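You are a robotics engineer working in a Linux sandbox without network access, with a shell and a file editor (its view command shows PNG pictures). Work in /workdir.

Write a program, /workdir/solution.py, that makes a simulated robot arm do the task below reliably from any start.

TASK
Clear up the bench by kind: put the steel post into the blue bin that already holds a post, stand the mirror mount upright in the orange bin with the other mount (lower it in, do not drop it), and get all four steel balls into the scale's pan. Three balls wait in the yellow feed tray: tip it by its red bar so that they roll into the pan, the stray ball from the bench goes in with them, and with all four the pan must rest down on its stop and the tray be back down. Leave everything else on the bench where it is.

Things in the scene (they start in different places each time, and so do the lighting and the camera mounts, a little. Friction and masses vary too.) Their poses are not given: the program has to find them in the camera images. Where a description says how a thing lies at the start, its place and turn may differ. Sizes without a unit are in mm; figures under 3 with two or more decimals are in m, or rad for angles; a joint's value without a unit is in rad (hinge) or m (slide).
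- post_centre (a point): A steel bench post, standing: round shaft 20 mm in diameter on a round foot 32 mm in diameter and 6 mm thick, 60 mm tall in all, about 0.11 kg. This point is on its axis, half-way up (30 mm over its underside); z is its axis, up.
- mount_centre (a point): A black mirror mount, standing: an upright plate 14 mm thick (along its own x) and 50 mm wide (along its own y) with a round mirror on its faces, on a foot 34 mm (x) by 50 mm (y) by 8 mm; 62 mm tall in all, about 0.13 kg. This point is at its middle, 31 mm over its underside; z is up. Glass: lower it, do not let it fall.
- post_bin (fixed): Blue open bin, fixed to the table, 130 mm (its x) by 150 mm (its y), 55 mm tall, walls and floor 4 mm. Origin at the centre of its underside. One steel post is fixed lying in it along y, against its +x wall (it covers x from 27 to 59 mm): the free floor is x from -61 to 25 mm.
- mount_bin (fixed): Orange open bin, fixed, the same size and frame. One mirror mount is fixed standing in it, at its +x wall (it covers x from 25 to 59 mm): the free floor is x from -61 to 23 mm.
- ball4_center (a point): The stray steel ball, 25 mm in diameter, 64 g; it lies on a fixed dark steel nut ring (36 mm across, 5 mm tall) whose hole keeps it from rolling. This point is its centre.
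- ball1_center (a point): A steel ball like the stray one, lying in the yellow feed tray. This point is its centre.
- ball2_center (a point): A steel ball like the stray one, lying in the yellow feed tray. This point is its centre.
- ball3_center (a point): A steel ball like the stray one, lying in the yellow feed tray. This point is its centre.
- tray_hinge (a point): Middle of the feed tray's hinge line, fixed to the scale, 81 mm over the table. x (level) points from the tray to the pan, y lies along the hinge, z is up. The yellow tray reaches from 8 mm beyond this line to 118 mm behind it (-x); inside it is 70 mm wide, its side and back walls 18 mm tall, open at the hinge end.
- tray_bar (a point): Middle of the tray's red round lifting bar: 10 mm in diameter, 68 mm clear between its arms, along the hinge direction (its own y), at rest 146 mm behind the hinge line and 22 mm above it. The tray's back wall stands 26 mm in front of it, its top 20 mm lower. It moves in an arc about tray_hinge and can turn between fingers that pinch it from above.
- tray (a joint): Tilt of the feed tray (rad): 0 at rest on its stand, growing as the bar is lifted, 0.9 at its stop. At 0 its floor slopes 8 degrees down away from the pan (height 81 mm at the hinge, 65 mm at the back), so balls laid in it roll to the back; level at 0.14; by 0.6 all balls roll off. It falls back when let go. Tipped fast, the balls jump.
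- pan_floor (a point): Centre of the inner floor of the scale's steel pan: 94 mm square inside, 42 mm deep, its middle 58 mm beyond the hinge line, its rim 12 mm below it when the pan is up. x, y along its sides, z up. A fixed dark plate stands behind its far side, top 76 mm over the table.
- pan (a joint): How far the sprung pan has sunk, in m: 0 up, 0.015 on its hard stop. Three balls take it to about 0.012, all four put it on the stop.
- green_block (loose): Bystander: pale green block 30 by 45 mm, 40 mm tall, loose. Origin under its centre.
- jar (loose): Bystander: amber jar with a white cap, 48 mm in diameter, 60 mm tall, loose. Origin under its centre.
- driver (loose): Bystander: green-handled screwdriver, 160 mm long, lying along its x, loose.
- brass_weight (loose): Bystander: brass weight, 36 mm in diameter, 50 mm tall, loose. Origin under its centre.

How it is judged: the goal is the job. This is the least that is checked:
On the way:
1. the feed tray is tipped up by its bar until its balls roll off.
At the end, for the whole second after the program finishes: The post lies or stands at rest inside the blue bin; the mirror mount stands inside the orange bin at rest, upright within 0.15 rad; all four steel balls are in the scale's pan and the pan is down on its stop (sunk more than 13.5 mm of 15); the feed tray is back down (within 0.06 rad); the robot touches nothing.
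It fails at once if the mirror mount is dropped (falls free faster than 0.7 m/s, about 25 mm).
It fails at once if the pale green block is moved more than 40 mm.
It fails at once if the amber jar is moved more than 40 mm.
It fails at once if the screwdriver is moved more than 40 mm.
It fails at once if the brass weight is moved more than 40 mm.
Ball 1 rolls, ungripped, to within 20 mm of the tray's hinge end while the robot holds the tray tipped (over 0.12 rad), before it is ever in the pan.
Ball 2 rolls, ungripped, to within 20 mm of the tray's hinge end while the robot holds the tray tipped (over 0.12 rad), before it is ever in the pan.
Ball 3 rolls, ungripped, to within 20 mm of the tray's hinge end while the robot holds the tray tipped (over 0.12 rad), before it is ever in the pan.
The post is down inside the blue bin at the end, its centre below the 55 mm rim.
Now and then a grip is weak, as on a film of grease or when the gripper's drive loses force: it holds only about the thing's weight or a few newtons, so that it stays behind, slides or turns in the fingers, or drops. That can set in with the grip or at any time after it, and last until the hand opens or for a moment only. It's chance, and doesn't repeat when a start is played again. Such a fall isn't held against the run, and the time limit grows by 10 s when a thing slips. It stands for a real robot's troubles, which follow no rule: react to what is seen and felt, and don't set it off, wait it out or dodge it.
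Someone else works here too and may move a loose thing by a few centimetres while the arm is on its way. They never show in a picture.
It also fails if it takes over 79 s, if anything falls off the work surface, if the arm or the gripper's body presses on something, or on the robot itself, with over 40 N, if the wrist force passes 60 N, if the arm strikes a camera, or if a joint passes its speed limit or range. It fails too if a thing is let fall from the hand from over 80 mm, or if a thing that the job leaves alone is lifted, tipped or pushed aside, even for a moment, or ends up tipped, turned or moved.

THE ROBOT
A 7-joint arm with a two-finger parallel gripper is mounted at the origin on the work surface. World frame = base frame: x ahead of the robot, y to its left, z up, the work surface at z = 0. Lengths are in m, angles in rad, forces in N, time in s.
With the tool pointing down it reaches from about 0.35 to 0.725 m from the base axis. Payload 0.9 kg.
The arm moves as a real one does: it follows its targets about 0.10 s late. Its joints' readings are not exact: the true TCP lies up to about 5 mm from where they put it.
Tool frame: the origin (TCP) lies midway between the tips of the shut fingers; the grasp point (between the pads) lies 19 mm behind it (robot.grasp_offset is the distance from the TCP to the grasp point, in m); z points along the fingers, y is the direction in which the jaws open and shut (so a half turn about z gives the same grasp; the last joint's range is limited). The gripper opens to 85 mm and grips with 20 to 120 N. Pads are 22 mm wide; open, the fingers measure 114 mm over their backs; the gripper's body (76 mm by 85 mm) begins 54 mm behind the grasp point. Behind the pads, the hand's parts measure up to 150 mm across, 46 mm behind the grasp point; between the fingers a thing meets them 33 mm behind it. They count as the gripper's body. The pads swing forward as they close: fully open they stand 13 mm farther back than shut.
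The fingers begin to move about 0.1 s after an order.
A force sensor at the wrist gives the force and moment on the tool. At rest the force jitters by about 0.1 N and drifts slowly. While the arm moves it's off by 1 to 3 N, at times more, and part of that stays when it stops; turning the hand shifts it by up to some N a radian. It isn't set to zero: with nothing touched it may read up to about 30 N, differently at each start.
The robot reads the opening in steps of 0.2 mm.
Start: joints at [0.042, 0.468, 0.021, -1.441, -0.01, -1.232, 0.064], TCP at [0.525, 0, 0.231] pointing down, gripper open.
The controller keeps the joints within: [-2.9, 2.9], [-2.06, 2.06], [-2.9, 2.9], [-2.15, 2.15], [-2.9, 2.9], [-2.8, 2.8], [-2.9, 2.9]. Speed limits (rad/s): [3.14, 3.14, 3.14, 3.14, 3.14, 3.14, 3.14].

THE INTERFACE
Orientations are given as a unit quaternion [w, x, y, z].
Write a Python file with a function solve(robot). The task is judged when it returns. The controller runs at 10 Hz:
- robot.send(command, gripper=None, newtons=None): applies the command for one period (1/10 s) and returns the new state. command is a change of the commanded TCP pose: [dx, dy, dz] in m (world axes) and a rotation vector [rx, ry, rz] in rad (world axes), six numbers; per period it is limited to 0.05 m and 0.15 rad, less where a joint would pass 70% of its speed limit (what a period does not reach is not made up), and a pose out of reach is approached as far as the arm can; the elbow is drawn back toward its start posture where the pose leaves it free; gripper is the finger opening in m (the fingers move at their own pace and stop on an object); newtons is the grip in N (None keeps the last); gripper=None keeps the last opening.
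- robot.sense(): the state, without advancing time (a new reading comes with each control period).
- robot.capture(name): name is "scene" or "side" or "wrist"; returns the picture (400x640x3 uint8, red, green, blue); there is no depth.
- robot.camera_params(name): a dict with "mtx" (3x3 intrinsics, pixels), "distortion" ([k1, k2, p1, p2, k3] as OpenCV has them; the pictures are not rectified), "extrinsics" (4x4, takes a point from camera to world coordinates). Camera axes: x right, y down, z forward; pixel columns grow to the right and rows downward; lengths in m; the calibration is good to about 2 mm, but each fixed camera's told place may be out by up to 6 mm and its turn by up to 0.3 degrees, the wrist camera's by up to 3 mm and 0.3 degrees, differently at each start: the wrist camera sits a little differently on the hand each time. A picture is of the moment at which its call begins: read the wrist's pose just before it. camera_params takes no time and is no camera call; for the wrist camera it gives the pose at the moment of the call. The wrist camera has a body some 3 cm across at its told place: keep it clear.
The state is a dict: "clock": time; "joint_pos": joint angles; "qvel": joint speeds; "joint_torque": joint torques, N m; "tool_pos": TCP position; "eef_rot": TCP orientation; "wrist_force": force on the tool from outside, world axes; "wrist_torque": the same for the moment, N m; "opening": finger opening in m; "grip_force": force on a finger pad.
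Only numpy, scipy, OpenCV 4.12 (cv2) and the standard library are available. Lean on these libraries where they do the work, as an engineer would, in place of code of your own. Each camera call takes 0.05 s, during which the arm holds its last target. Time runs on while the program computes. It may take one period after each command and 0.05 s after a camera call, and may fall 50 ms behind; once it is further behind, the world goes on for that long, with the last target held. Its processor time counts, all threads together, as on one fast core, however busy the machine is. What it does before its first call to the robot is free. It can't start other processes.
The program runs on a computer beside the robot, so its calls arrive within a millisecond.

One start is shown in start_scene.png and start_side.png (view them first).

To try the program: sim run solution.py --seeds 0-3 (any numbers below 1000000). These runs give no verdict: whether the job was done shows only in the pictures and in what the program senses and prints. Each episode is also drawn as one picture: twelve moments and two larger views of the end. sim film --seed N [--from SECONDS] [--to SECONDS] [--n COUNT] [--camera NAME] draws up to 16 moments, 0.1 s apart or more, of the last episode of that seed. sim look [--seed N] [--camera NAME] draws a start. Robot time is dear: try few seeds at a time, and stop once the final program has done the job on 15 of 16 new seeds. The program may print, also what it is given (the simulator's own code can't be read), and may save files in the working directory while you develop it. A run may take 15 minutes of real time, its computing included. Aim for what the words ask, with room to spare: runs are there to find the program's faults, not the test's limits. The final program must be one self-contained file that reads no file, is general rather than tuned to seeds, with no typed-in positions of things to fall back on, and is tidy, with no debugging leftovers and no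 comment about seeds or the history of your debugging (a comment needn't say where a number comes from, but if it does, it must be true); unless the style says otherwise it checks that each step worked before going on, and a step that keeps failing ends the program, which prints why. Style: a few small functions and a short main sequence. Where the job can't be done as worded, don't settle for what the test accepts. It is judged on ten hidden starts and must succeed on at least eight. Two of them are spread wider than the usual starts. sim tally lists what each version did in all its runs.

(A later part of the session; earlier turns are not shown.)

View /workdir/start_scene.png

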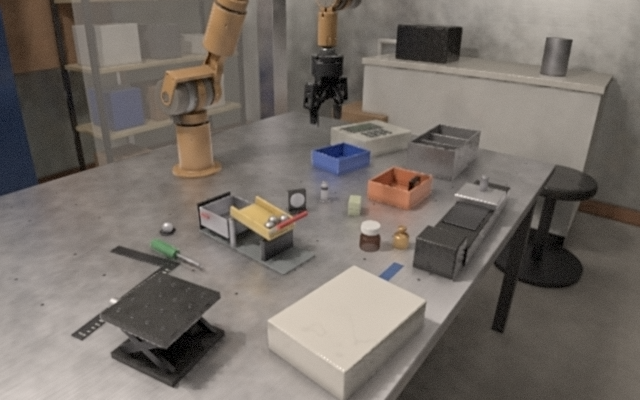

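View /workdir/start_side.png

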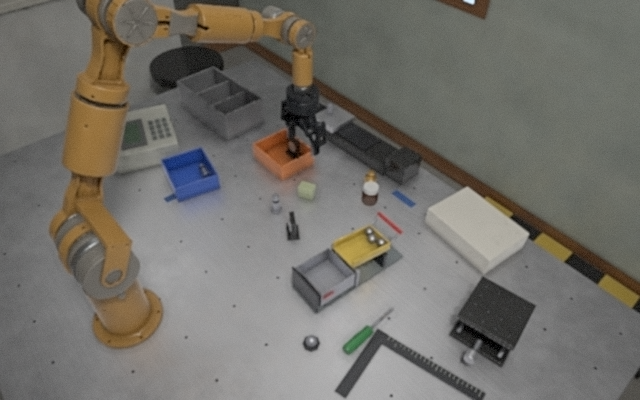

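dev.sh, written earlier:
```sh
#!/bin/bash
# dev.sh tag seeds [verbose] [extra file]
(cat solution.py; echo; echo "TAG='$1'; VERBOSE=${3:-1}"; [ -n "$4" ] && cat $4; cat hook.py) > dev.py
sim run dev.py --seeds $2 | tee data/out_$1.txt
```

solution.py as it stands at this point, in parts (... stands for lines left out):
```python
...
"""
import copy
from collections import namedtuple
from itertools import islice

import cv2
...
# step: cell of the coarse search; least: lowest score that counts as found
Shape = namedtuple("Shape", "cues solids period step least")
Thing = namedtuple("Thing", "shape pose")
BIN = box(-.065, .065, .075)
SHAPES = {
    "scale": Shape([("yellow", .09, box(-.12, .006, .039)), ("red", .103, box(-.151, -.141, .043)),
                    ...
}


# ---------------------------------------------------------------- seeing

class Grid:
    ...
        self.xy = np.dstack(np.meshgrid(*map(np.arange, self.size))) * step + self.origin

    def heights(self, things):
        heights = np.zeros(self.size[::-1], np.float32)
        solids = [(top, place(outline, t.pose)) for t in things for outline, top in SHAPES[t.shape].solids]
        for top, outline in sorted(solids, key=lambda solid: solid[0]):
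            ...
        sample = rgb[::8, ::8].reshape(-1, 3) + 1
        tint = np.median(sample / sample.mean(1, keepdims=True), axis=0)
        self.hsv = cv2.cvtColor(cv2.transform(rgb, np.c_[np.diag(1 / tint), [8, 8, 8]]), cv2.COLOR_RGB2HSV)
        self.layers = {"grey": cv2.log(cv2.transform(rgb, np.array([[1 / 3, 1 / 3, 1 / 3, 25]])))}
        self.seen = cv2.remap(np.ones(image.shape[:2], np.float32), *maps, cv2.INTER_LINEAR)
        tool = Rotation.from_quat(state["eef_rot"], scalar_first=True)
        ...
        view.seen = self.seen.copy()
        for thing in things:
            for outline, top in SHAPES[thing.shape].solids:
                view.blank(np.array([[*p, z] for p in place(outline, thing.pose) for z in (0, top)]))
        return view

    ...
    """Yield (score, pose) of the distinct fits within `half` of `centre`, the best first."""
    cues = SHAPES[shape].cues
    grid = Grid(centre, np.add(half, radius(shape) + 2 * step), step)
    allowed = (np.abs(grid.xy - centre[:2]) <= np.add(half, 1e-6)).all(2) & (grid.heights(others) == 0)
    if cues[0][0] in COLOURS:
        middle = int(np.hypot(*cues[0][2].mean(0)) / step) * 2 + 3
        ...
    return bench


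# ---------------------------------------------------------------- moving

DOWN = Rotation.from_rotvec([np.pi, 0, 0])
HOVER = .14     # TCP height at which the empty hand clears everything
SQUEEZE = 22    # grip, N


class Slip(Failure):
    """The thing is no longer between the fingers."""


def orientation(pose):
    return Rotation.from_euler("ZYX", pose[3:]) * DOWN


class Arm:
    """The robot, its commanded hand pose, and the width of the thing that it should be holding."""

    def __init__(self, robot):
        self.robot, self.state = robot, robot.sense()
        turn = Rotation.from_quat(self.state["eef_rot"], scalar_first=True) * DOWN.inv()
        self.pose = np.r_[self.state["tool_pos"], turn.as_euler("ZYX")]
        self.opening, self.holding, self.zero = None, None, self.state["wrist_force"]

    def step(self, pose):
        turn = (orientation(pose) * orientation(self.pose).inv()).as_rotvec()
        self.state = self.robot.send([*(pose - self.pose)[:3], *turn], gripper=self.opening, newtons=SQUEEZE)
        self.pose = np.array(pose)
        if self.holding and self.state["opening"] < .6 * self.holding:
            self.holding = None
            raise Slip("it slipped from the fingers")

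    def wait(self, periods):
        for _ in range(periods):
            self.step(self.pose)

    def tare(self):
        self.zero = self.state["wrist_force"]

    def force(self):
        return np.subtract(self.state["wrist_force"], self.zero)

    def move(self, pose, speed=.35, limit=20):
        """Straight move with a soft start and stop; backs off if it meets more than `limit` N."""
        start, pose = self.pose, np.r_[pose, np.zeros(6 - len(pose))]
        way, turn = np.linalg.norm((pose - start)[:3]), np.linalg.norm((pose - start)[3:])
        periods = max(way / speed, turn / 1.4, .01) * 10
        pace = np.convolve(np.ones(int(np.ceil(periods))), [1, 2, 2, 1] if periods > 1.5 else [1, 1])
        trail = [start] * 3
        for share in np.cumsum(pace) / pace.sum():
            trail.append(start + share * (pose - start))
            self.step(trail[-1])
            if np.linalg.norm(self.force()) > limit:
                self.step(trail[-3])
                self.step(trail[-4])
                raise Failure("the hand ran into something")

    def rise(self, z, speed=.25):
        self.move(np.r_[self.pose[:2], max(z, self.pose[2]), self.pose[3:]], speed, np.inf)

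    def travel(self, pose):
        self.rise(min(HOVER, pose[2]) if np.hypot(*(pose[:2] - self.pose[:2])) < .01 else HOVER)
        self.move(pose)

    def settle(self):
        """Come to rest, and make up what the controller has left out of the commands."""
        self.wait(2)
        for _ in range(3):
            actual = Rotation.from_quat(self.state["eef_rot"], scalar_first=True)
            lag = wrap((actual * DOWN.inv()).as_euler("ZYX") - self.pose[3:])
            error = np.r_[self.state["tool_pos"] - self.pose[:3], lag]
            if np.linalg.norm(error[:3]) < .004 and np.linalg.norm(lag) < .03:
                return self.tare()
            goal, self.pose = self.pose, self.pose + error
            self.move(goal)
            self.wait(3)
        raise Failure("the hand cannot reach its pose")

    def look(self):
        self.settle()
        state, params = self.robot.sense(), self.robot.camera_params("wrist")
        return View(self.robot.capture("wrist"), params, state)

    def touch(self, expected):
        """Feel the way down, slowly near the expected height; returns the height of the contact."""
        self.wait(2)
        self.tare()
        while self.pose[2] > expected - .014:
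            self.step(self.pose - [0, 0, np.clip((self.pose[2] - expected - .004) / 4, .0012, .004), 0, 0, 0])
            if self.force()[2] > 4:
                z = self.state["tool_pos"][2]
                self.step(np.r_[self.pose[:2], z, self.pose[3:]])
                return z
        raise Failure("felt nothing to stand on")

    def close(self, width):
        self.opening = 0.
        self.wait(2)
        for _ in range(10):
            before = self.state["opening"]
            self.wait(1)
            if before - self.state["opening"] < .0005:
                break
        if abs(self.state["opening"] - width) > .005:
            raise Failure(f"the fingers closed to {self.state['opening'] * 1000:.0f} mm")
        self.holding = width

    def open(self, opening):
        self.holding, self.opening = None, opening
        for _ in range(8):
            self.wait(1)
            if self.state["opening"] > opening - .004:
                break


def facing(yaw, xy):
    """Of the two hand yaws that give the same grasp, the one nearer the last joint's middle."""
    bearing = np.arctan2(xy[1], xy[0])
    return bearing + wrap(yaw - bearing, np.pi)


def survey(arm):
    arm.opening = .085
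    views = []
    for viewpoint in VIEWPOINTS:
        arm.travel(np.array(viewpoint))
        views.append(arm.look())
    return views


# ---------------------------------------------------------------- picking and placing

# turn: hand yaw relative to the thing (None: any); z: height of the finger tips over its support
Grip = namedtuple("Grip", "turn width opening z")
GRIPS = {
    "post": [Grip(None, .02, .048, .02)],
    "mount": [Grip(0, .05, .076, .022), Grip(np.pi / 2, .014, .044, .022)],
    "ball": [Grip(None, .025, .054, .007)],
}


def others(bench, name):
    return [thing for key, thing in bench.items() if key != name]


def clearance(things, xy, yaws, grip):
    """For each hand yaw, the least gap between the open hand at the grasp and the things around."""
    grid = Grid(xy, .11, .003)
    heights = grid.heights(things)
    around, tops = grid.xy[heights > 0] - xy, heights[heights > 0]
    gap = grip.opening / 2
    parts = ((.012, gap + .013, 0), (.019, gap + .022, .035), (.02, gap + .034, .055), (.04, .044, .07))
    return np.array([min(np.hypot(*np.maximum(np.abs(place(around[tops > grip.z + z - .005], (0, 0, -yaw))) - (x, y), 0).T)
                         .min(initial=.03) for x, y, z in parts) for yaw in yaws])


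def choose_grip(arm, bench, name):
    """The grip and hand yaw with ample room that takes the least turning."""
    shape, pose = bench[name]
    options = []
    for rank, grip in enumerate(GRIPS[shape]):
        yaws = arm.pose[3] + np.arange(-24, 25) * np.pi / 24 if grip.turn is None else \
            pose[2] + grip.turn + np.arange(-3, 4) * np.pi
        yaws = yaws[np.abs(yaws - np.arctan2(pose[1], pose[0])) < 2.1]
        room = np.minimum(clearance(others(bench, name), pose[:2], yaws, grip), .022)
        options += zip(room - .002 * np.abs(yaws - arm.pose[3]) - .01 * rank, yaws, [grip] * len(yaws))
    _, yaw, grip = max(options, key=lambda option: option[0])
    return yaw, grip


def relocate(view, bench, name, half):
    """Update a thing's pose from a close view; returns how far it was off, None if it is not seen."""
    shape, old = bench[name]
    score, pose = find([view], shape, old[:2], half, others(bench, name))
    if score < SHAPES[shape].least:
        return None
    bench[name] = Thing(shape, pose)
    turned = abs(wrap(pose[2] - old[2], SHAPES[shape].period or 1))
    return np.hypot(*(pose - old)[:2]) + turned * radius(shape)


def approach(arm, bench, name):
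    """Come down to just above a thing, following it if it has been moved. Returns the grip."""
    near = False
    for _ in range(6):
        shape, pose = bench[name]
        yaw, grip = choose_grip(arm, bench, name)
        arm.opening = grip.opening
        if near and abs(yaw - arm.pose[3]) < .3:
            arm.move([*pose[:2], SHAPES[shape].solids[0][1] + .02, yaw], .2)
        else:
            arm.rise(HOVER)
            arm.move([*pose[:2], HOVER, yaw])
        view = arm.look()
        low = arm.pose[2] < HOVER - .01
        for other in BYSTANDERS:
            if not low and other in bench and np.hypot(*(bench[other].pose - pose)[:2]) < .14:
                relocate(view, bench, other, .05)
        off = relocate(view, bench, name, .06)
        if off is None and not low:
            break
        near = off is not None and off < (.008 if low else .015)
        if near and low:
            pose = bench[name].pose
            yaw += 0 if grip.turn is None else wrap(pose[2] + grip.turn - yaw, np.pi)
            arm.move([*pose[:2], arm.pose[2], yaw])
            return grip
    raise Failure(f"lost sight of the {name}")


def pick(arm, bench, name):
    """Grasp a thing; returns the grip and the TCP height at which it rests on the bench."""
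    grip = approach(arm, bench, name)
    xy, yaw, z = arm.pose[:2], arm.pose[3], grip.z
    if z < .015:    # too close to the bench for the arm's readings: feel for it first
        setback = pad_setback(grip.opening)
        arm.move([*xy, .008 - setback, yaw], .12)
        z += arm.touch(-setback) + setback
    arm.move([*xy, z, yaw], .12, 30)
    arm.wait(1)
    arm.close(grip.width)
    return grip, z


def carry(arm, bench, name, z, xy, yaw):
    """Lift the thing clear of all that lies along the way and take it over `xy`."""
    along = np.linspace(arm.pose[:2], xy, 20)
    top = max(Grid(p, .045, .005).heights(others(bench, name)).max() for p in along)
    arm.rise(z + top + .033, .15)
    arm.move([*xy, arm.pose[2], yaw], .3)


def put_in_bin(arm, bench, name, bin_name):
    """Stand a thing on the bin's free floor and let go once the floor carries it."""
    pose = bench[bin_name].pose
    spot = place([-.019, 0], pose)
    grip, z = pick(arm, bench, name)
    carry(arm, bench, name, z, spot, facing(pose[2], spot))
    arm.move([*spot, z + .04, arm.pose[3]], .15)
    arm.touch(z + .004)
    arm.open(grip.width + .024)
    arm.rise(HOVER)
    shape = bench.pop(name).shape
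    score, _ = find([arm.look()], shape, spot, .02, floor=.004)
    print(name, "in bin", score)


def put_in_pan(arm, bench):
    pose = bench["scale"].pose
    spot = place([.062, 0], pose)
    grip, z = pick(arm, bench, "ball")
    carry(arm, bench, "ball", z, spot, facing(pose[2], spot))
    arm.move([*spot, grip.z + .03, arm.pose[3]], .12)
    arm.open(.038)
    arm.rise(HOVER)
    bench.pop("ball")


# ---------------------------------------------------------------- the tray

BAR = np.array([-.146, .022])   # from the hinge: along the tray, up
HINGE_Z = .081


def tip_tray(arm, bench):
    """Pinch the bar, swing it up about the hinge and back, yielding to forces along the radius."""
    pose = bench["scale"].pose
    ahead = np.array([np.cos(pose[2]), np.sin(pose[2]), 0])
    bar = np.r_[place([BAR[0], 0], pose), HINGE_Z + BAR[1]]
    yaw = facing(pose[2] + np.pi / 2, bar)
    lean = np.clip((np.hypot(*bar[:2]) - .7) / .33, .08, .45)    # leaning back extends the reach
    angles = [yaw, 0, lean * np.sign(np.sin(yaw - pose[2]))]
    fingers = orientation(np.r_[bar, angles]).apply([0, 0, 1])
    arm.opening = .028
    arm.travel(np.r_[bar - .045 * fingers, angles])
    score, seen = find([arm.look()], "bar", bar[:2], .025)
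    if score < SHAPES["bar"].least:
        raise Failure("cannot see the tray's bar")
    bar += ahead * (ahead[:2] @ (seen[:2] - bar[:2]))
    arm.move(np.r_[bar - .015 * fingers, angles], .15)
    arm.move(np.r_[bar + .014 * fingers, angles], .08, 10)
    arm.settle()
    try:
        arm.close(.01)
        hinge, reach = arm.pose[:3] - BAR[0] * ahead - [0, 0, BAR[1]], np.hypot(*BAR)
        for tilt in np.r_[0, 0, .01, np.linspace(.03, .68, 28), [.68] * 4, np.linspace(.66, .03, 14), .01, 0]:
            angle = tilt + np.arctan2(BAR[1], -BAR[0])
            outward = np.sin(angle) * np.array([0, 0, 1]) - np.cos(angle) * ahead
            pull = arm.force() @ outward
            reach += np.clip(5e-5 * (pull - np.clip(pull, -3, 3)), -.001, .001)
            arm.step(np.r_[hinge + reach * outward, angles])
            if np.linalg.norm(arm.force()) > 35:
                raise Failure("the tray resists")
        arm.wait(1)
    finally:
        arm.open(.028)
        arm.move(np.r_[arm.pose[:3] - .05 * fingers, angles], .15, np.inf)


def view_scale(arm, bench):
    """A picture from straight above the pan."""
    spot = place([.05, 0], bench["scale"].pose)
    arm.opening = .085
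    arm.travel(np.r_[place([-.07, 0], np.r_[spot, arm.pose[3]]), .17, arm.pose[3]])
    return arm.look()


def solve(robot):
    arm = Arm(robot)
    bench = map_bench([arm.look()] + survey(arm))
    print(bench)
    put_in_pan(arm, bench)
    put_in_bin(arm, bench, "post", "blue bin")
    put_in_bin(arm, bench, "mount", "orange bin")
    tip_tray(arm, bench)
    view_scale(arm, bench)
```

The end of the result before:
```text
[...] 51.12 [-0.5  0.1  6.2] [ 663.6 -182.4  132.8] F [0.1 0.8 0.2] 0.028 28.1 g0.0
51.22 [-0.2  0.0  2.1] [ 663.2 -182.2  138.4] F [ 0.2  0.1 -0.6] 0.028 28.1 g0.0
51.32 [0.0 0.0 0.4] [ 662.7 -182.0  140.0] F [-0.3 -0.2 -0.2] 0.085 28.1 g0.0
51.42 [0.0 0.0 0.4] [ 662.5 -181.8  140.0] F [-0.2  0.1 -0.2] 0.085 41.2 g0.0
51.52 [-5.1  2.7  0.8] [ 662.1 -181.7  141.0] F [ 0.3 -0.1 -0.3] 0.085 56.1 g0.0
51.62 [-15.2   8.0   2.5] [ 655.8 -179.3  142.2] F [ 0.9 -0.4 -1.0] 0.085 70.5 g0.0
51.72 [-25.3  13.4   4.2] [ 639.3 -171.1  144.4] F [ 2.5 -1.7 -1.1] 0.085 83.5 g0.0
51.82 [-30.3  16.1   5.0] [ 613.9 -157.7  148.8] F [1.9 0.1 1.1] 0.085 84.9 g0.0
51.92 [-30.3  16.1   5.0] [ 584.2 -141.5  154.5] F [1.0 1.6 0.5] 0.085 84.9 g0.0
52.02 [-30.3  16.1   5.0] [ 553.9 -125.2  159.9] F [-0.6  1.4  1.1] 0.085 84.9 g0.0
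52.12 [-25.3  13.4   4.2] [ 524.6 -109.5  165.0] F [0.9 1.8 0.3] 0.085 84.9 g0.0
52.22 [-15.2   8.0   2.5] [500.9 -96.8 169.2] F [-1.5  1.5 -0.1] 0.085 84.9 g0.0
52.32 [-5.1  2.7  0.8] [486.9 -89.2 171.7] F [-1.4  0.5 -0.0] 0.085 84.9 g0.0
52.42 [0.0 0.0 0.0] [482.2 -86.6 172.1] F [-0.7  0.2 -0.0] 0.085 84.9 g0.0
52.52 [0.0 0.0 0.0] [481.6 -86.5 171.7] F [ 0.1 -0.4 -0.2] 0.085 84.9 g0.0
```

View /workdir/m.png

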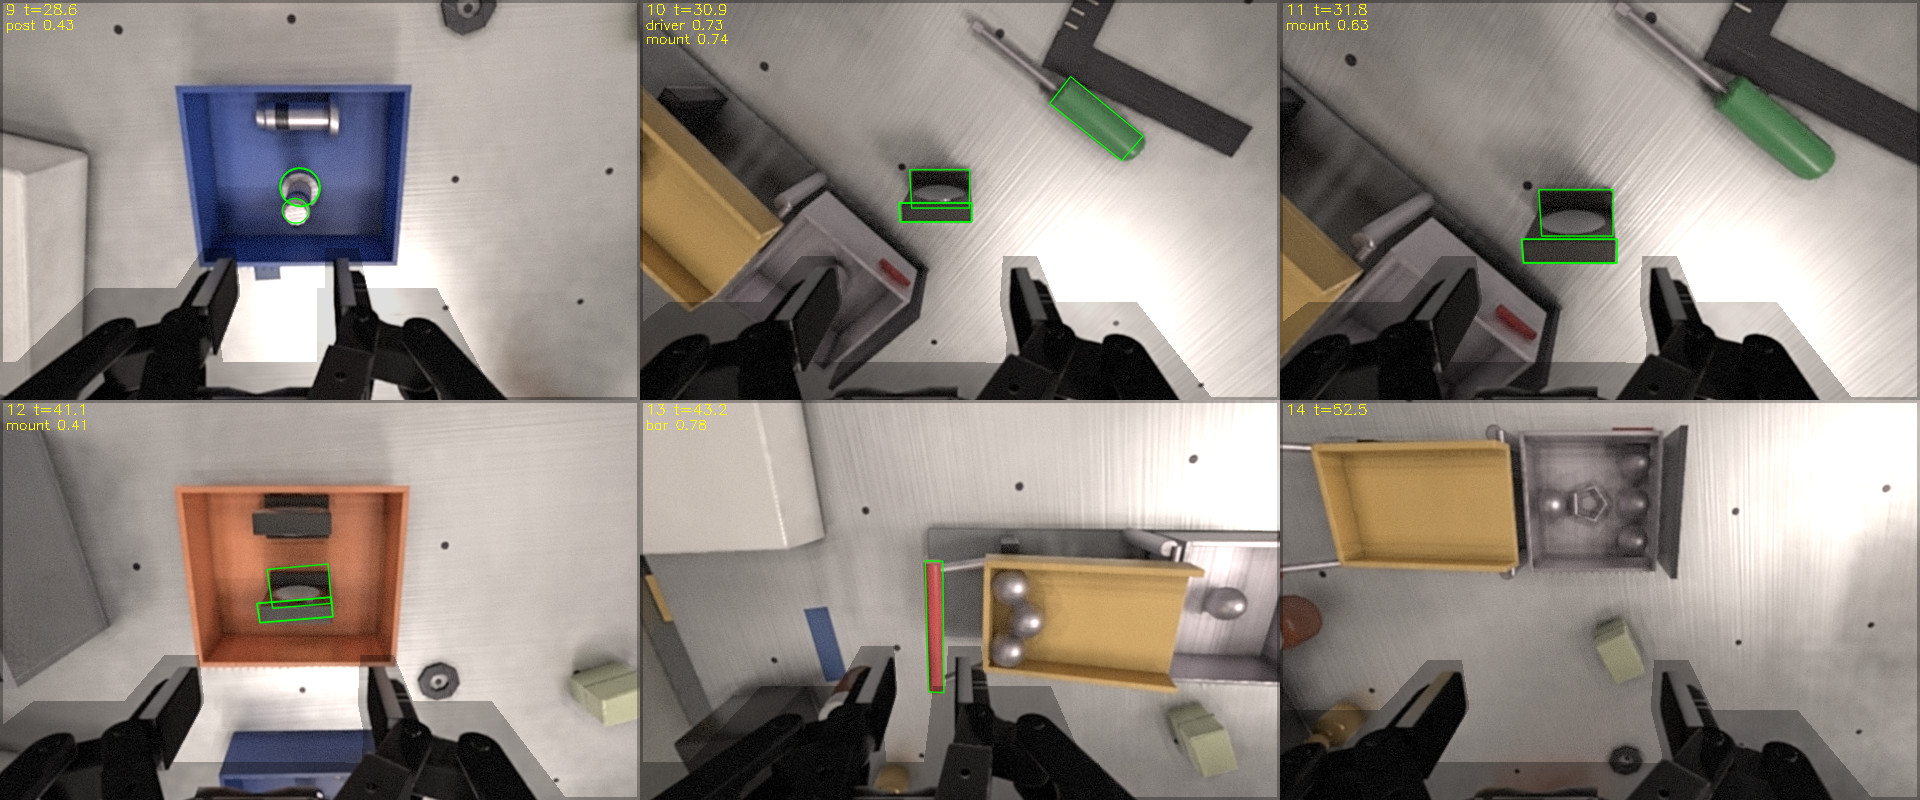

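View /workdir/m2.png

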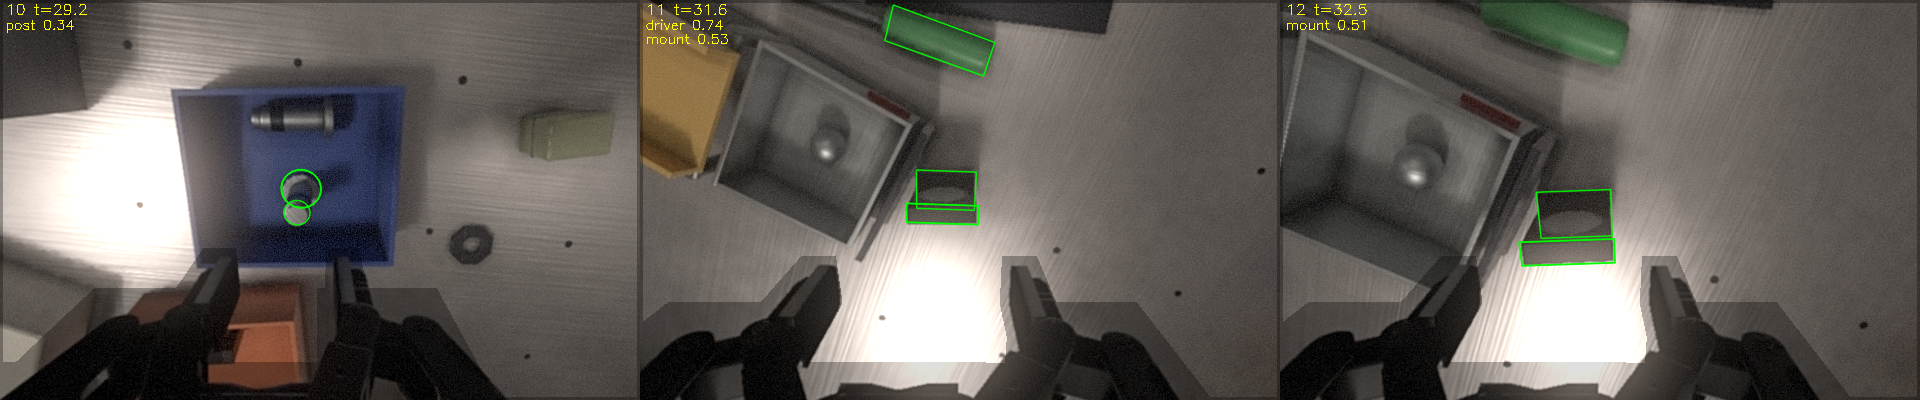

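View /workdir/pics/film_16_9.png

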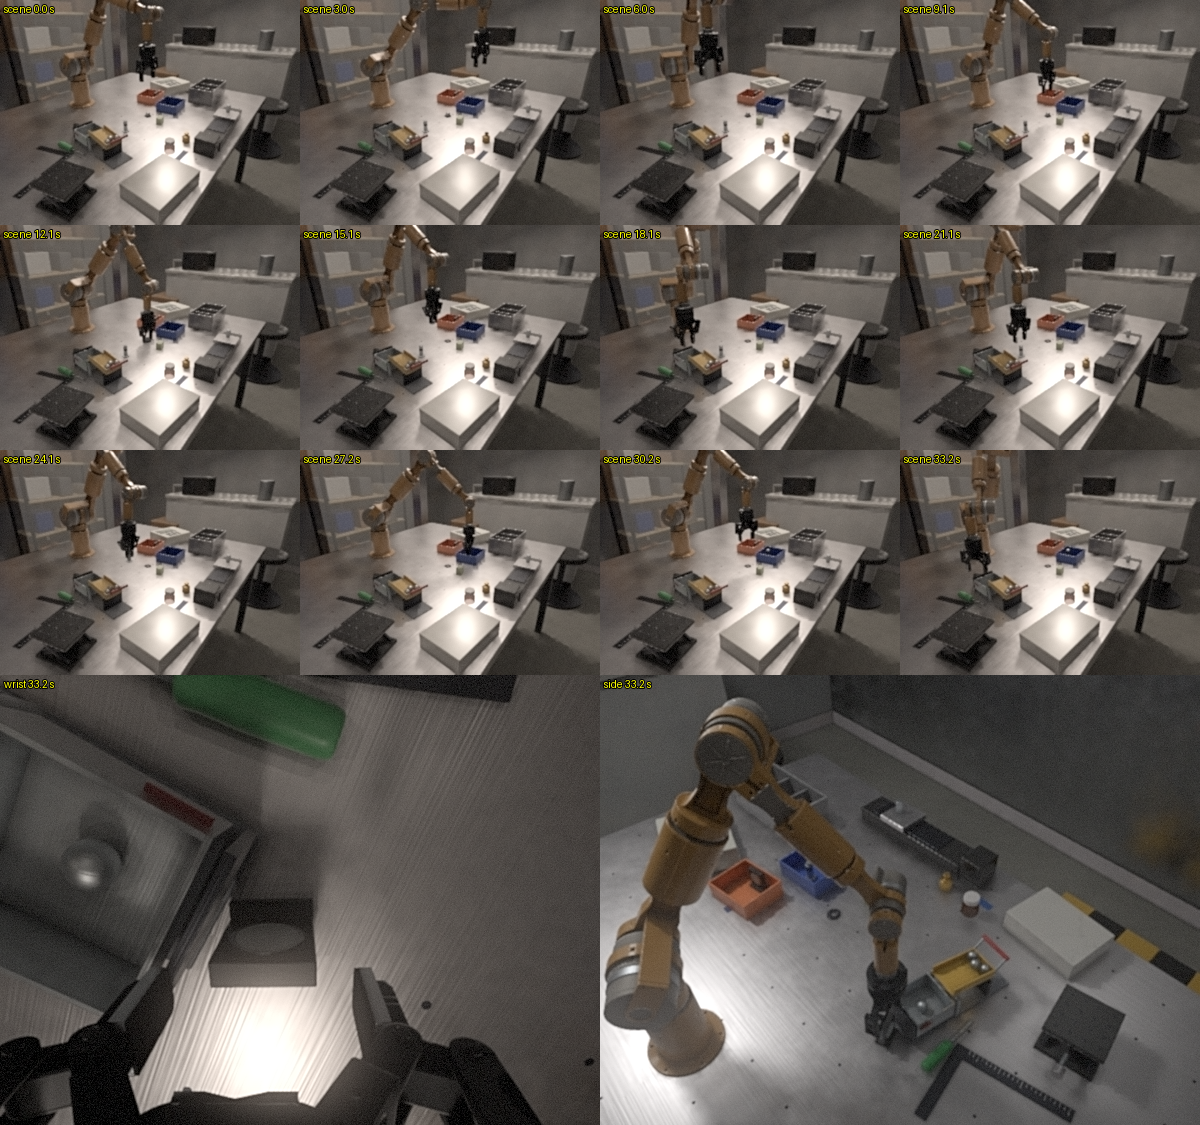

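```bash
cd /workdir; cp solution.py v1.py; python3 - <<'E'
s=open('solution.py').read()

# ---- shapes
a=s.index('BIN = box('); b=s.index('# ---------------------------------------------------------------- seeing')
s=s[:a]+'''RIM = box(-.065, .065, .075)
BIN = [(RIM, .004)] + [(box(x - .002, x + .002, .075), .055) for x in (-.063, .063)] \\
    + [(box(-.065, .065, .002) + [0, y], .055) for y in (-.073, .073)]
FLAT = .01      # what is lower than this is floor, not obstacle
SHAPES = {
    "scale": Shape([("yellow", .09, box(-.12, .006, .039)), ("red", .103, box(-.151, -.141, .043)),
                    ("edge", .069, box(.009, .107, .049))],
                   [(box(-.168, .118, .052), FLAT), (box(0, .118, .052), .076), (box(-.01, .01, .052), .088),
                    (box(-.121, .008, .04), .099), (box(-.152, -.121, .044), .108)], 2 * np.pi, .004, .15),
    "bar": Shape([("red", .103, box(-.005, .005, .043))], [], np.pi, .002, .3),
    "blue bin": Shape([("blue", .055, RIM)], BIN + [(box(.027, .059, .035), .036)], np.pi, .004, .15),
    "orange bin": Shape([("orange", .055, RIM)], BIN + [(box(.025, .059, .027), .066)], np.pi, .004, .15),
    "block": Shape([("pale", .035, box(-.015, .015, .0225))], [(box(-.016, .016, .024), .04)], np.pi, .003, .15),
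    "driver": Shape([("green", .012, box(-.038, .038, .012))],
                    [(box(-.044, .044, .013), .025), (box(-.12, .12, .004), .015)], np.pi, .004, .2),
    "weight": Shape([("brass", .025, disc(.018))], [(disc(.019), .05)], 0, .003, .35),
    "jar": Shape([("edge", .06, disc(.024)), ("amber", .01, disc(.024))], [(disc(.025), .06)], 0, .003, .17),
    "ball": Shape([("dark", .004, disc(.0185)), ("edge", .014, disc(.0127))], [(disc(.019), .027)], 0, .0025, .4),
    "loose ball": Shape([("edge", .0125, disc(.0125))], [(disc(.0125), .025)], 0, .002, .3),
    "mount": Shape([("dark", .062, box(-.007, .007, .025)), ("edge", .062, box(-.007, .007, .025)),
                    ("dark", .006, box(-.017, .017, .025))], [(box(-.017, .017, .025), .062)], np.pi, .003, .3),
    "post": Shape([("edge", .059, disc(.009)), ("edge", .003, disc(.0165)), ("dark", .003, disc(.017))],
                  [(disc(.016), .06)], 0, .002, .2),
    # fallen over, x running from the foot to the top
    "lying post": Shape([("edge", .013, box(-.024, .03, .01)), ("edge", .016, box(-.03, -.024, .016))],
                        [(box(-.03, .03, .016), .032)], 2 * np.pi, .002, .3),
    "flat mount": Shape([("dark", .017, box(-.031, .031, .025)), ("edge", .019, disc(.018) + [.005, 0])],
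                        [(box(-.031, .031, .025), .035)], 2 * np.pi, .003, .3),
    "sideways mount": Shape([("dark", .05, box(-.031, .031, .007)), ("dark", .05, box(-.031, -.023, .017))],
                            [(box(-.031, .031, .017), .05)], 2 * np.pi, .003, .3),
}
POSTURES = {"ball": ("loose ball",), "post": ("post", "lying post"), "mount": ("mount", "flat mount", "sideways mount")}


'''+s[b:]
s=s.replace('''                view.blank(np.array([[*p, z] for p in place(outline, thing.pose) for z in (0, top)]))''','''                if top >= FLAT:
                    view.blank(np.array([[*p, z] for p in place(outline, thing.pose) for z in (0, top)]))''')
s=s.replace("(grid.heights(others) == 0)","(grid.heights(others) < FLAT)").replace("heights = np.zeros(self.size[::-1], np.float32)","heights = np.zeros(self.size[::-1])")
s=s.replace('{"grey": cv2.log(cv2.transform(rgb, np.array([[1 / 3, 1 / 3, 1 / 3, 25]])))}','{"grey": np.log(self.hsv[..., 2] + 17)}')

a=s.index('# ---------------------------------------------------------------- moving')
s=s[:a]+'''# ---------------------------------------------------------------- moving

DOWN = Rotation.from_rotvec([np.pi, 0, 0])
HOVER = .14     # TCP height at which the empty hand clears everything
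SQUEEZE = 20    # grip, N


def orientation(pose):
    return Rotation.from_euler("ZYX", pose[3:]) * DOWN


def hand_pose(*values):
    return np.r_[values, np.zeros(6 - len(values))]


class Arm:
    """The robot, its commanded hand pose, and the width of the thing that it should be holding."""

    def __init__(self, robot):
        self.robot, self.state = robot, robot.sense()
        self.pose = self.measured()
        self.opening, self.holding, self.zero = None, None, self.state["wrist_force"]

    def measured(self):
        turn = Rotation.from_quat(self.state["eef_rot"], scalar_first=True) * DOWN.inv()
        return np.r_[self.state["tool_pos"], turn.as_euler("ZYX")]

    def force(self):
        return np.subtract(self.state["wrist_force"], self.zero)

    def weak(self):
        return self.state["grip_force"] < .3 * SQUEEZE

    def step(self, pose):
        turn = (orientation(pose) * orientation(self.pose).inv()).as_rotvec()
        self.state = self.robot.send([*(pose - self.pose)[:3], *turn], gripper=self.opening, newtons=SQUEEZE)
        self.pose = np.array(pose)
        if self.holding and self.state["opening"] < .6 * self.holding:
            self.holding = None
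            raise Failure("it slipped from the fingers")

    def wait(self, periods):
        for _ in range(periods):
            self.step(self.pose)

    def move(self, pose, speed=.35, limit=15, until=lambda: False):
        """Straight move with a soft start and stop; backs off if it meets more than `limit` N."""
        start, way = self.pose, hand_pose(*pose) - self.pose
        periods = 10 * max(np.linalg.norm(way[:3]) / speed, np.linalg.norm(way[3:]) / 1.3, .01)
        pace = np.convolve(np.ones(int(np.ceil(periods))), [1, 2, 2, 1] if periods > 1.5 else [1, 1])
        trail = [start] * 3
        for share in np.cumsum(pace) / pace.sum():
            trail.append(start + share * way)
            self.step(trail[-1])
            if np.linalg.norm(self.force()) > limit:
                self.step(trail[-4])
                raise Failure("the hand ran into something")
            if until():
                break

    def to_height(self, z, speed=.25, limit=np.inf, **options):
        self.move([*self.pose[:2], z, *self.pose[3:]], speed, limit, **options)

    def travel(self, pose):
        if self.pose[2] < HOVER:
            self.to_height(HOVER)
        self.move(pose)

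    def settle(self):
        """Come to rest, and make up what the controller has left out of the commands."""
        self.wait(2)
        for _ in range(3):
            error = wrap(self.measured() - self.pose)
            if np.linalg.norm(error[:3]) < .005 and np.linalg.norm(error[3:]) < .03:
                self.zero = self.state["wrist_force"]
                return
            goal, self.pose = self.pose, self.pose + error
            self.move(goal)
            self.wait(3)
        raise Failure("the hand cannot reach its pose")

    def look(self):
        self.settle()
        state, params = self.robot.sense(), self.robot.camera_params("wrist")
        return View(self.robot.capture("wrist"), params, state)

    def touch(self, expected):
        """Feel the way down, slowly near the expected height; returns the height of the contact."""
        self.wait(2)
        self.zero = self.state["wrist_force"]
        while self.pose[2] > expected - .014:
            self.step(self.pose - hand_pose(0, 0, np.clip((self.pose[2] - expected - .003) / 3, .0013, .004)))
            if self.force()[2] > 4:
                self.step(np.r_[self.pose[:2], self.state["tool_pos"][2], self.pose[3:]])
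                return self.pose[2]
        raise Failure("felt nothing to stand on")

    def close(self, width):
        self.opening = 0.
        self.wait(2)
        for _ in range(10):
            before = self.state["opening"]
            self.wait(1)
            if before - self.state["opening"] < .0005:
                break
        if abs(self.state["opening"] - width) > .005:
            raise Failure(f"the fingers closed to {self.state['opening'] * 1000:.0f} mm")
        self.holding = width

    def open(self, opening):
        self.holding, self.opening = None, opening
        for _ in range(8):
            self.wait(1)
            if self.state["opening"] > opening - .004:
                break

    def withdraw(self):
        """Let go, rise and straighten the hand."""
        if self.opening == 0:
            self.open(min(self.state["opening"] + .022, .085))
        if self.pose[2] < HOVER:
            self.to_height(HOVER)
        if np.abs(self.pose[4:]).max() > .01:
            self.move(self.pose[:4])


def bearing(xy):
    return np.arctan2(xy[1], xy[0])


def facing(yaw, xy):
    """Of the two hand yaws that give the same grasp, the one nearer the last joint's middle."""
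    return bearing(xy) + wrap(yaw - bearing(xy), np.pi)


def survey(arm, viewpoints):
    arm.opening = .085
    views = []
    for viewpoint in viewpoints:
        arm.travel(viewpoint)
        views.append(arm.look())
    return views


# ---------------------------------------------------------------- picking and placing

# turn: hand yaw relative to the thing (None: any); z: height of the finger tips over its support
# lean: pitch of the hand toward the thing's +x; the grips of a shape are listed best first
Grip = namedtuple("Grip", "turn width opening z lean", defaults=[0.])
GRIPS = {
    "ball": [Grip(None, .025, .054, .007, lean) for lean in (0, .25)],
    "loose ball": [Grip(None, .025, opening, .004, lean) for lean in (0, .3) for opening in (.05, .038)],
    "post": [Grip(None, .02, .048, .02), Grip(None, .02, .038, .034)],
    "lying post": [Grip(np.pi, .02, opening, .003) for opening in (.05, .036)],
    "mount": [Grip(turn, width, width + spare, z) for spare, z in ((.026, .022), (.018, .036))
              for turn, width in ((0, .05), (np.pi / 2, .014))],
    "flat mount": [Grip(0, .05, .07, .003, lean) for lean in (.6, .35, 0)],
    "sideways mount": [Grip(0, .014, .04, .02, lean) for lean in (.6, .35, 0)],
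}
RIGHTING = {"flat mount": 1.75, "sideways mount": np.pi / 2}    # turn that stands it up


def others(bench, name):
    return [thing for key, thing in bench.items() if key != name]


def obstacles(things, xy, half):
    """Points on top of the things around xy."""
    grid = Grid(xy, half, .004)
    heights = grid.heights(things)
    return np.c_[grid.xy[heights >= FLAT], heights[heights >= FLAT]]


def support(things, xy):
    return Grid(xy, .02, .004).heights(things).clip(0, .004).max()


def clearance(points, pose, opening):
    """Least distance from the hand at this pose to the points; negative if one is inside it."""
    gap = opening / 2
    parts = [[(-.012, -gap - .015, -.1), (.012, gap + .015, 0)], [(-.02, -gap - .03, -.1), (.02, gap + .03, -.038)],
             [(-.02, -gap / 4 - .065, -.13), (.02, gap / 4 + .065, -.062)], [(-.04, -.044, -.4), (.04, .044, -.072)],
             [(.04, -.005, -.17), (.102, .04, -.122)]]    # pads, knuckles, links, body, camera
    local = orientation(pose).inv().apply(points - pose[:3])
    return min(np.maximum(low - local, local - high).max(1).min(initial=1) for low, high in parts)


def choose_grip(arm, bench, name):
    """The grip and hand pose with ample room that take the least turning, and that room."""
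    shape, pose = bench[name]
    points = obstacles(others(bench, name), pose, .18)
    floor = support(others(bench, name), pose)
    best = -np.inf, None
    for rank, grip in enumerate(GRIPS[shape]):
        turns = [pose[2] + grip.turn] if grip.turn is not None else arm.pose[3] + np.arange(16) * np.pi / 8
        for turn, half_turns in product(turns, range(-4, 4)):
            yaw = turn + half_turns * np.pi
            cost = .002 * abs(yaw - arm.pose[3]) + .005 * rank
            if abs(yaw - bearing(pose)) < 2.1 and .02 - cost > best[0]:
                z = floor + grip.z + .011 * np.sin(grip.lean)
                hand = hand_pose(*pose[:2], z, yaw, grip.lean * (-1) ** half_turns)
                room = clearance(points, hand, grip.opening)
                if min(room, .02) - cost - (room < .003) > best[0]:
                    best = min(room, .02) - cost - (room < .003), (grip, hand, room)
    return best[1]


def relocate(view, bench, name, half):
    """Update a thing's pose from a close view; returns how far it was off, None if it is not seen."""
    shape, old = bench[name]
    score, pose = find([view], shape, old[:2], half, others(bench, name), support(others(bench, name), old))
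    if score < SHAPES[shape].least:
        return None
    period = SHAPES[shape].period or 1
    bench[name] = Thing(shape, pose)
    return np.hypot(*(pose - old)[:2]) + abs(wrap(pose[2] - old[2], period)) * radius(shape)


def approach(arm, bench, name):
    """Come down to just above a thing, following it and its neighbours if they have been moved."""
    near = False
    for _ in range(6):
        grip, hand, _ = choose_grip(arm, bench, name)
        arm.opening = grip.opening
        low = near and abs(hand[3] - arm.pose[3]) < .3 and not grip.lean
        if low:
            arm.move([*hand[:2], max(SHAPES[bench[name].shape].solids[0][1] + .02, hand[2] + .05), hand[3]], .2)
        else:
            arm.travel([*hand[:2], HOVER, hand[3]])
        view = arm.look()
        for other, (shape, pose) in bench.items():
            if not low and other in (*BYSTANDERS, *POSTURES) and other != name and np.hypot(*(pose - hand[:3])[:2]) < .13:
                relocate(view, bench, other, .045)
        off = relocate(view, bench, name, .06)
        if off is None and not low:
            break
        near = off is not None and off < (.008 if low else .015)
        if near and (low or grip.lean):
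            return
    raise Failure(f"lost sight of the {name}")


def pick(arm, bench, name):
    """Grasp a thing; returns the grip and the TCP height at which the thing would rest on the table."""
    approach(arm, bench, name)
    grip, hand, room = choose_grip(arm, bench, name)
    if room < -.002:
        raise Failure(f"no room for the fingers around the {name}")
    arm.opening = grip.opening
    if abs(hand[3] - arm.pose[3]) > .3:
        arm.withdraw()
    arm.move([*hand[:2], arm.pose[2], *hand[3:]])
    speed, z = .12 if room > .008 else .03, hand[2]
    if grip.z < .015:    # too close to the bench for the arm's readings: feel for it first
        expected = z - grip.z - pad_setback(grip.opening)
        arm.to_height(expected + .008, speed, 10)
        z += arm.touch(expected) - expected
        arm.to_height(z)
        arm.wait(1)
    else:
        arm.to_height(z, speed, 10)
    arm.close(grip.width)
    return grip, z - support(others(bench, name), hand)


def carry(arm, bench, name, rest, goal):
    """Lift a thing clear of all along the way and take it to (x, y, yaw, pitch). If the grip is
    felt to go weak, set the thing down on the first free spot."""
    things = others(bench, name)

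    def should_land():
        return arm.weak() and (np.hypot(*(arm.pose[:2] - start)) < .003 or not len(obstacles(things, arm.pose, .055)))

    start = arm.pose[:2]
    top = max(obstacles(things, p, .045)[:, 2].max(initial=.03) for p in np.linspace(start, goal[:2], 15))
    arm.to_height(max(rest + top + .033, HOVER if goal[3] != arm.pose[4] else 0), .15, until=should_land)
    if not should_land():
        arm.move([*goal[:2], arm.pose[2], *goal[2:]], .3, until=should_land)
    if should_land() and np.hypot(*(arm.pose[:2] - goal[:2])) > .02:
        floor = rest + support(things, arm.pose)
        arm.to_height(min(floor + .008, arm.pose[2]), .2)
        arm.touch(floor)
        raise Failure("the grip went weak")


def set_down(arm, expected):
    """Lower the thing until its support carries it, allowing for one that has slid in the fingers."""
    arm.to_height(expected + .034, .15, 15)
    arm.touch(expected)
    arm.withdraw()


def put_in_bin(arm, bench, name):
    if bench[name].shape in RIGHTING:
        return stand_up(arm, bench, name)
    pose = bench[HOMES[name]].pose
    spot = place([-.019, 0], pose)
    _, rest = pick(arm, bench, name)
    carry(arm, bench, name, rest, (*spot, facing(pose[2], spot), arm.pose[4]))
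    set_down(arm, rest + .004)


def put_in_pan(arm, bench, name):
    pose = bench["scale"].pose
    spot = place([.062, 0], pose)
    grip, rest = pick(arm, bench, name)
    carry(arm, bench, name, rest, (*spot, facing(pose[2], spot), 0))
    arm.to_height(grip.z + PAN_FLOOR + .003, .12, 15)
    arm.open(.038)
    arm.withdraw()


def stand_up(arm, bench, name):
    """Turn the fallen mount upright onto a free spot; if the hand had no room to lean for
    that, only move it there."""
    grip, rest = pick(arm, bench, name)
    pitch = -np.sign(arm.pose[4]) * min(RIGHTING[bench[name].shape] - grip.lean, 1.05)
    z = .033 if grip.lean else rest
    points = obstacles(others(bench, name), AREA[0], AREA[1])
    spots = Grid(AREA[0] - [.04, 0], .12, .04).xy.reshape(-1, 2)
    hand = max((hand_pose(*xy, z, bearing(xy) + side, pitch) for xy in spots for side in (-np.pi / 2, np.pi / 2)),
               key=lambda p: min(clearance(points, p, .085), .04) - .005 * abs(p[3] - arm.pose[3]))
    carry(arm, bench, name, rest, hand[[0, 1, 3, 4]])
    set_down(arm, z)


def locate(arm, bench, name):
    """Find a thing in whichever posture: under the hand, else nearby, else anywhere."""
    here = arm.pose
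    nearby = [[*place([-.04, side], here[[0, 1, 3]]), .22, here[3]] for side in (-.05, .05)]
    things = others(bench, name)
    for viewpoints, centre, half in (([], here[:2], .02), (nearby, here[:2], .16), (VIEWPOINTS, *AREA)):
        views = survey(arm, viewpoints) or [arm.look()]
        fits = {shape: find(views, shape, centre, half, things, support(things, centre)) for shape in POSTURES[name]}
        shape = max(fits, key=lambda shape: fits[shape][0] / SHAPES[shape].least)
        if fits[shape][0] > 1.3 * SHAPES[shape].least:
            bench[name] = Thing(shape, fits[shape][1])
            return
    raise Failure(f"cannot find the {name} any more")


HOMES = {"post": "blue bin", "mount": "orange bin"}
PAN_FLOOR = .027
'''+'\n\n'+s[s.index('# ---------------------------------------------------------------- the tray'):]
s=s.replace("from itertools import islice","from itertools import islice, product")
s=s.replace("survey(arm))","survey(arm, VIEWPOINTS))")
open('solution.py','w').write(s)
E
cat > exp1.py <<'E'
def solve(robot):
    arm = Arm(robot)
    bench = map_bench([arm.look()] + survey(arm, VIEWPOINTS))
    for name in ("ball","post","mount"):
        grip,rest=pick(arm,bench,name)
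        pts=obstacles(others(bench,name),*AREA)
        spots=Grid(AREA[0]-[.04,0],.12,.02).xy.reshape(-1,2)
        spot=max(spots,key=lambda p:np.hypot(*(pts[:,:2]-p).T).min())
        if name=="mount":
            yaw=facing(0.3,spot)
            carry(arm,bench,name,rest,(*spot,yaw,0)); arm.move([*spot,.06,yaw,-.8]); arm.touch(.03); arm.withdraw()
        else:
            carry(arm,bench,name,rest,(*(spot-[0,.04]),arm.pose[3],0)); arm.to_height(rest+.07)
            for k in range(5):
                if k==1: arm.holding=None; arm.opening=.05
                arm.step(arm.pose+hand_pose(0,.012))
            arm.withdraw()
        try: locate(arm,bench,name)
        except Failure as e: print(e)
        print(name,bench[name])
        for k in range(2):
            arm.travel([*bench[name].pose[:2],HOVER-.05*k,arm.pose[3]]); relocate(arm.look(),bench,name,.06)
    survey(arm,VIEWPOINTS)
E
time ./dev.sh c 2,4 1 exp1.py
```

```text
seed 2: ran (52.73 s, 1.48 s of it while the program computed)
  peaks (forces smoothed over 0.04 s; joint_speed as a share of its limit): {'wrist_N': 59.17, 'joint_speed': 0.7}; upsets: ['post was moved 19 mm at 8.8 s']
  printed:
    data/run_c_682629743.pkl
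      t=6.1 shot4 scale 0.53 [ 0.604  -0.214   3.1354] 
      t=6.1 shot4 blue bin 0.49 [ 0.533   0.261  -0.1803] 
      t=6.1 shot4 orange bin 0.62 [ 0.688   0.166  -0.1803] 
      t=6.2 shot4 block 0.58 [ 0.42   -0.248  -0.4059] 
      t=6.2 shot4 driver 0.62 [ 0.367  -0.384   0.0478] 
      t=6.3 shot4 weight 0.64 [0.697 0.012 0.   ] 
      t=6.4 shot4 jar 0.36 [ 0.741 -0.077  0.   ] 
      t=6.5 shot4 ball 0.69 [0.425  0.1535 0.    ] 
      t=6.7 shot4 mount 0.61 [ 0.422 -0.028 -1.608] 
      t=6.8 shot4 post 0.39 [0.544 0.082 0.   ] 
      t=8.6 shot5 ball 0.93 [0.425  0.1535 0.    ] [0. 0.]
      t=9.7 shot6 ball 0.75 [0.426  0.1535 0.    ] [1. 0.]
      t=15.8 shot7 loose ball 0.29 [0.375 0.116 0.   ] [  5. -24.]
      t=17.5 shot9 loose ball 0.54 [0.419 0.148 0.   ] [49.  8.]
    ball Thing(shape='loose ball', pose=array([0.419, 0.148, 0.   ]))
      t=18.4 shot10 loose ball 0.56 [0.37  0.112 0.   ] [-49. -36.]
      t=19.3 shot11 loose ball 0.72 [0.37  0.113 0.   ] [0. 1.]
      t=20.9 shot12 post 0.36 [0.562 0.075 0.   ] [18. -7.]
      t=21.4 shot13 post 0.36 [0.564 0.076 0.   ] [2. 1.]
      t=22.4 shot14 post 0.39 [0.564 0.074 0.   ] [ 0. -2.]
      t=27.0 shot15 post 0.09 [ 0.58  -0.041  0.   ] [ 10. -21.]
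      t=27.0 shot15 lying post 0.26 [ 0.563  -0.04    2.2408] [ -7. -20.]
      t=28.7 shot17 post 0.39 [ 0.567 -0.054  0.   ] [ -3. -34.]
      t=29.0 shot17 lying post 0.32 [0.634  0.094  0.0128] [ 64. 114.]
    post Thing(shape='post', pose=array([ 0.567, -0.054,  0.   ]))
      t=29.9 shot18 post 0.40 [ 0.568 -0.055  0.   ] [ 1. -1.]
      t=30.5 shot19 post 0.42 [ 0.568 -0.054  0.   ] [0. 1.]
      t=32.4 shot20 mount 0.67 [ 0.424  -0.028  -1.6452] [2. 0.]
      t=33.3 shot21 mount 0.59 [ 0.424 -0.027 -1.608] [0. 1.]
      t=41.9 shot22 mount 0.08 [ 0.346  -0.043  -0.4172] [-24.  17.]
      t=41.9 shot22 flat mount 0.05 [ 0.346  -0.044   3.2426] [-24.  16.]
      t=41.9 shot22 sideways mount 0.29 [ 0.355  -0.061  -0.0551] [-15.  -1.]
      t=43.7 shot24 mount 0.72 [ 0.298  -0.046   0.1782] [-72.  14.]
      t=43.8 shot24 flat mount 0.34 [ 0.287  -0.052   0.2483] [-83.   8.]
      t=43.8 shot24 sideways mount 0.37 [ 0.295  -0.052  -1.4233] [-75.   8.]
    mount Thing(shape='mount', pose=array([ 0.298 , -0.046 ,  0.1782]))
      t=44.7 shot25 mount 0.74 [ 0.298  -0.046   0.1782] [0. 0.]
      t=45.2 shot26 mount 0.63 [ 0.299  -0.046   0.1782] [1. 0.]
seed 4: ran (58.02 s, 1.42 s of it while the program computed)
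  peaks (forces smoothed over 0.04 s; joint_speed as a share of its limit): {'wrist_N': 56.85, 'joint_speed': 0.7}
  printed:
    data/run_c_682629723.pkl
      t=6.2 shot4 scale 0.44 [ 0.6    -0.191   3.1354] 
      t=6.3 shot4 blue bin 0.49 [ 0.338   0.289  -0.1501] 
      t=6.3 shot4 orange bin 0.43 [ 0.522   0.314  -0.1199] 
      t=6.4 shot4 block 0.44 [ 0.49    0.073  -0.0731] 
      t=6.4 shot4 driver 0.59 [ 0.371  -0.382   0.0478] 
      t=6.5 shot4 weight 0.61 [ 0.727 -0.021  0.   ] 
      t=6.5 shot4 jar 0.35 [ 0.743 -0.111  0.   ] 
      t=6.5 shot4 ball 0.59 [ 0.4265 -0.303   0.    ] 
      t=6.7 shot4 mount 0.46 [ 0.453  -0.023  -0.9382] 
      t=6.8 shot4 post 0.46 [0.591 0.161 0.   ] 
      t=7.9 shot5 driver 0.11 [ 0.403  -0.379   0.1231] [32.  3.]
      t=7.9 shot5 ball 0.89 [ 0.426  -0.3045  0.    ] [-0.5 -1.5]
      t=9.0 shot6 ball 0.72 [ 0.427  -0.3055  0.    ] [ 1. -1.]
      t=16.4 shot7 loose ball 0.74 [ 0.589 -0.023  0.   ] [ -1. -23.]
    ball Thing(shape='loose ball', pose=array([ 0.589, -0.023,  0.   ]))
      t=16.9 shot8 loose ball 0.80 [ 0.589 -0.023  0.   ] [ 0. -0.]
      t=17.4 shot9 loose ball 0.76 [ 0.59  -0.023  0.   ] [1. 0.]
      t=19.2 shot10 post 0.52 [0.594 0.167 0.   ] [3. 6.]
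      t=20.1 shot11 post 0.45 [0.595 0.168 0.   ] [1. 1.]
      t=24.4 shot12 post 0.18 [0.616 0.116 0.   ] [  6. -24.]
      t=24.4 shot12 lying post 0.27 [0.606  0.118  2.7261] [ -4. -22.]
      t=26.1 shot14 post 0.58 [0.61  0.104 0.   ] [  0. -36.]
      t=26.4 shot14 lying post 0.32 [0.564  0.239  3.0569] [-46.  99.]
    post Thing(shape='post', pose=array([0.61 , 0.104, 0.   ]))
      t=27.2 shot15 post 0.58 [0.612 0.106 0.   ] [2. 2.]
      t=27.8 shot16 post 0.51 [0.612 0.105 0.   ] [ 0. -1.]
      t=30.5 shot17 block 0.43 [ 0.486   0.056  -0.1563] [ -4. -17.]
      t=30.5 shot17 mount 0.69 [ 0.451  -0.024  -0.9754] [-2. -1.]
      t=32.3 shot18 block 0.74 [ 0.489   0.073  -0.1147] [ 3. 17.]
      t=32.3 shot18 mount 0.62 [ 0.452  -0.022  -0.9382] [1. 2.]
      t=34.0 shot19 block 0.46 [ 0.486   0.056  -0.1563] [ -3. -17.]
      t=34.0 shot19 mount 0.68 [ 0.451  -0.024  -0.9754] [-1. -2.]
      t=35.8 shot20 block 0.75 [ 0.489   0.073  -0.1147] [ 3. 17.]
      t=35.8 shot20 mount 0.62 [ 0.453  -0.022  -0.9754] [2. 2.]
      t=37.6 shot21 block 0.42 [ 0.486   0.056  -0.1563] [ -3. -17.]
      t=37.6 shot21 mount 0.70 [ 0.451  -0.024  -0.9754] [-2. -2.]
      t=38.5 shot22 mount 0.59 [ 0.451  -0.025  -0.9754] [ 0. -1.]
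      t=47.2 shot23 mount 0.10 [ 0.354  -0.051  -1.5708] [-16.   9.]
      t=47.2 shot23 flat mount 0.06 [ 0.361 -0.043  1.576] [-9. 17.]
      t=47.2 shot23 sideways mount 0.18 [ 0.35   -0.05    0.0722] [-20.  10.]
      t=48.9 shot25 mount 0.68 [ 0.297  -0.037   0.2526] [-73.  23.]
      t=49.0 shot25 flat mount 0.30 [ 0.306  -0.039  -2.9439] [-64.  21.]
      t=49.1 shot25 sideways mount 0.33 [ 0.295  -0.043  -1.5188] [-75.  17.]
    mount Thing(shape='mount', pose=array([ 0.297 , -0.037 ,  0.2526]))
      t=50.0 shot26 mount 0.61 [ 0.297  -0.037   0.2526] [0. 0.]
      t=50.5 shot27 mount 0.48 [ 0.296  -0.038   0.2154] [-1. -1.]
seed 2 drawn, picture: /workdir/pics/film_18_2.png
seed 4 drawn, picture: /workdir/pics/film_18_4.png
2 run

real	2m47.022s
user	0m0.084s
sys	0m0.032s
```

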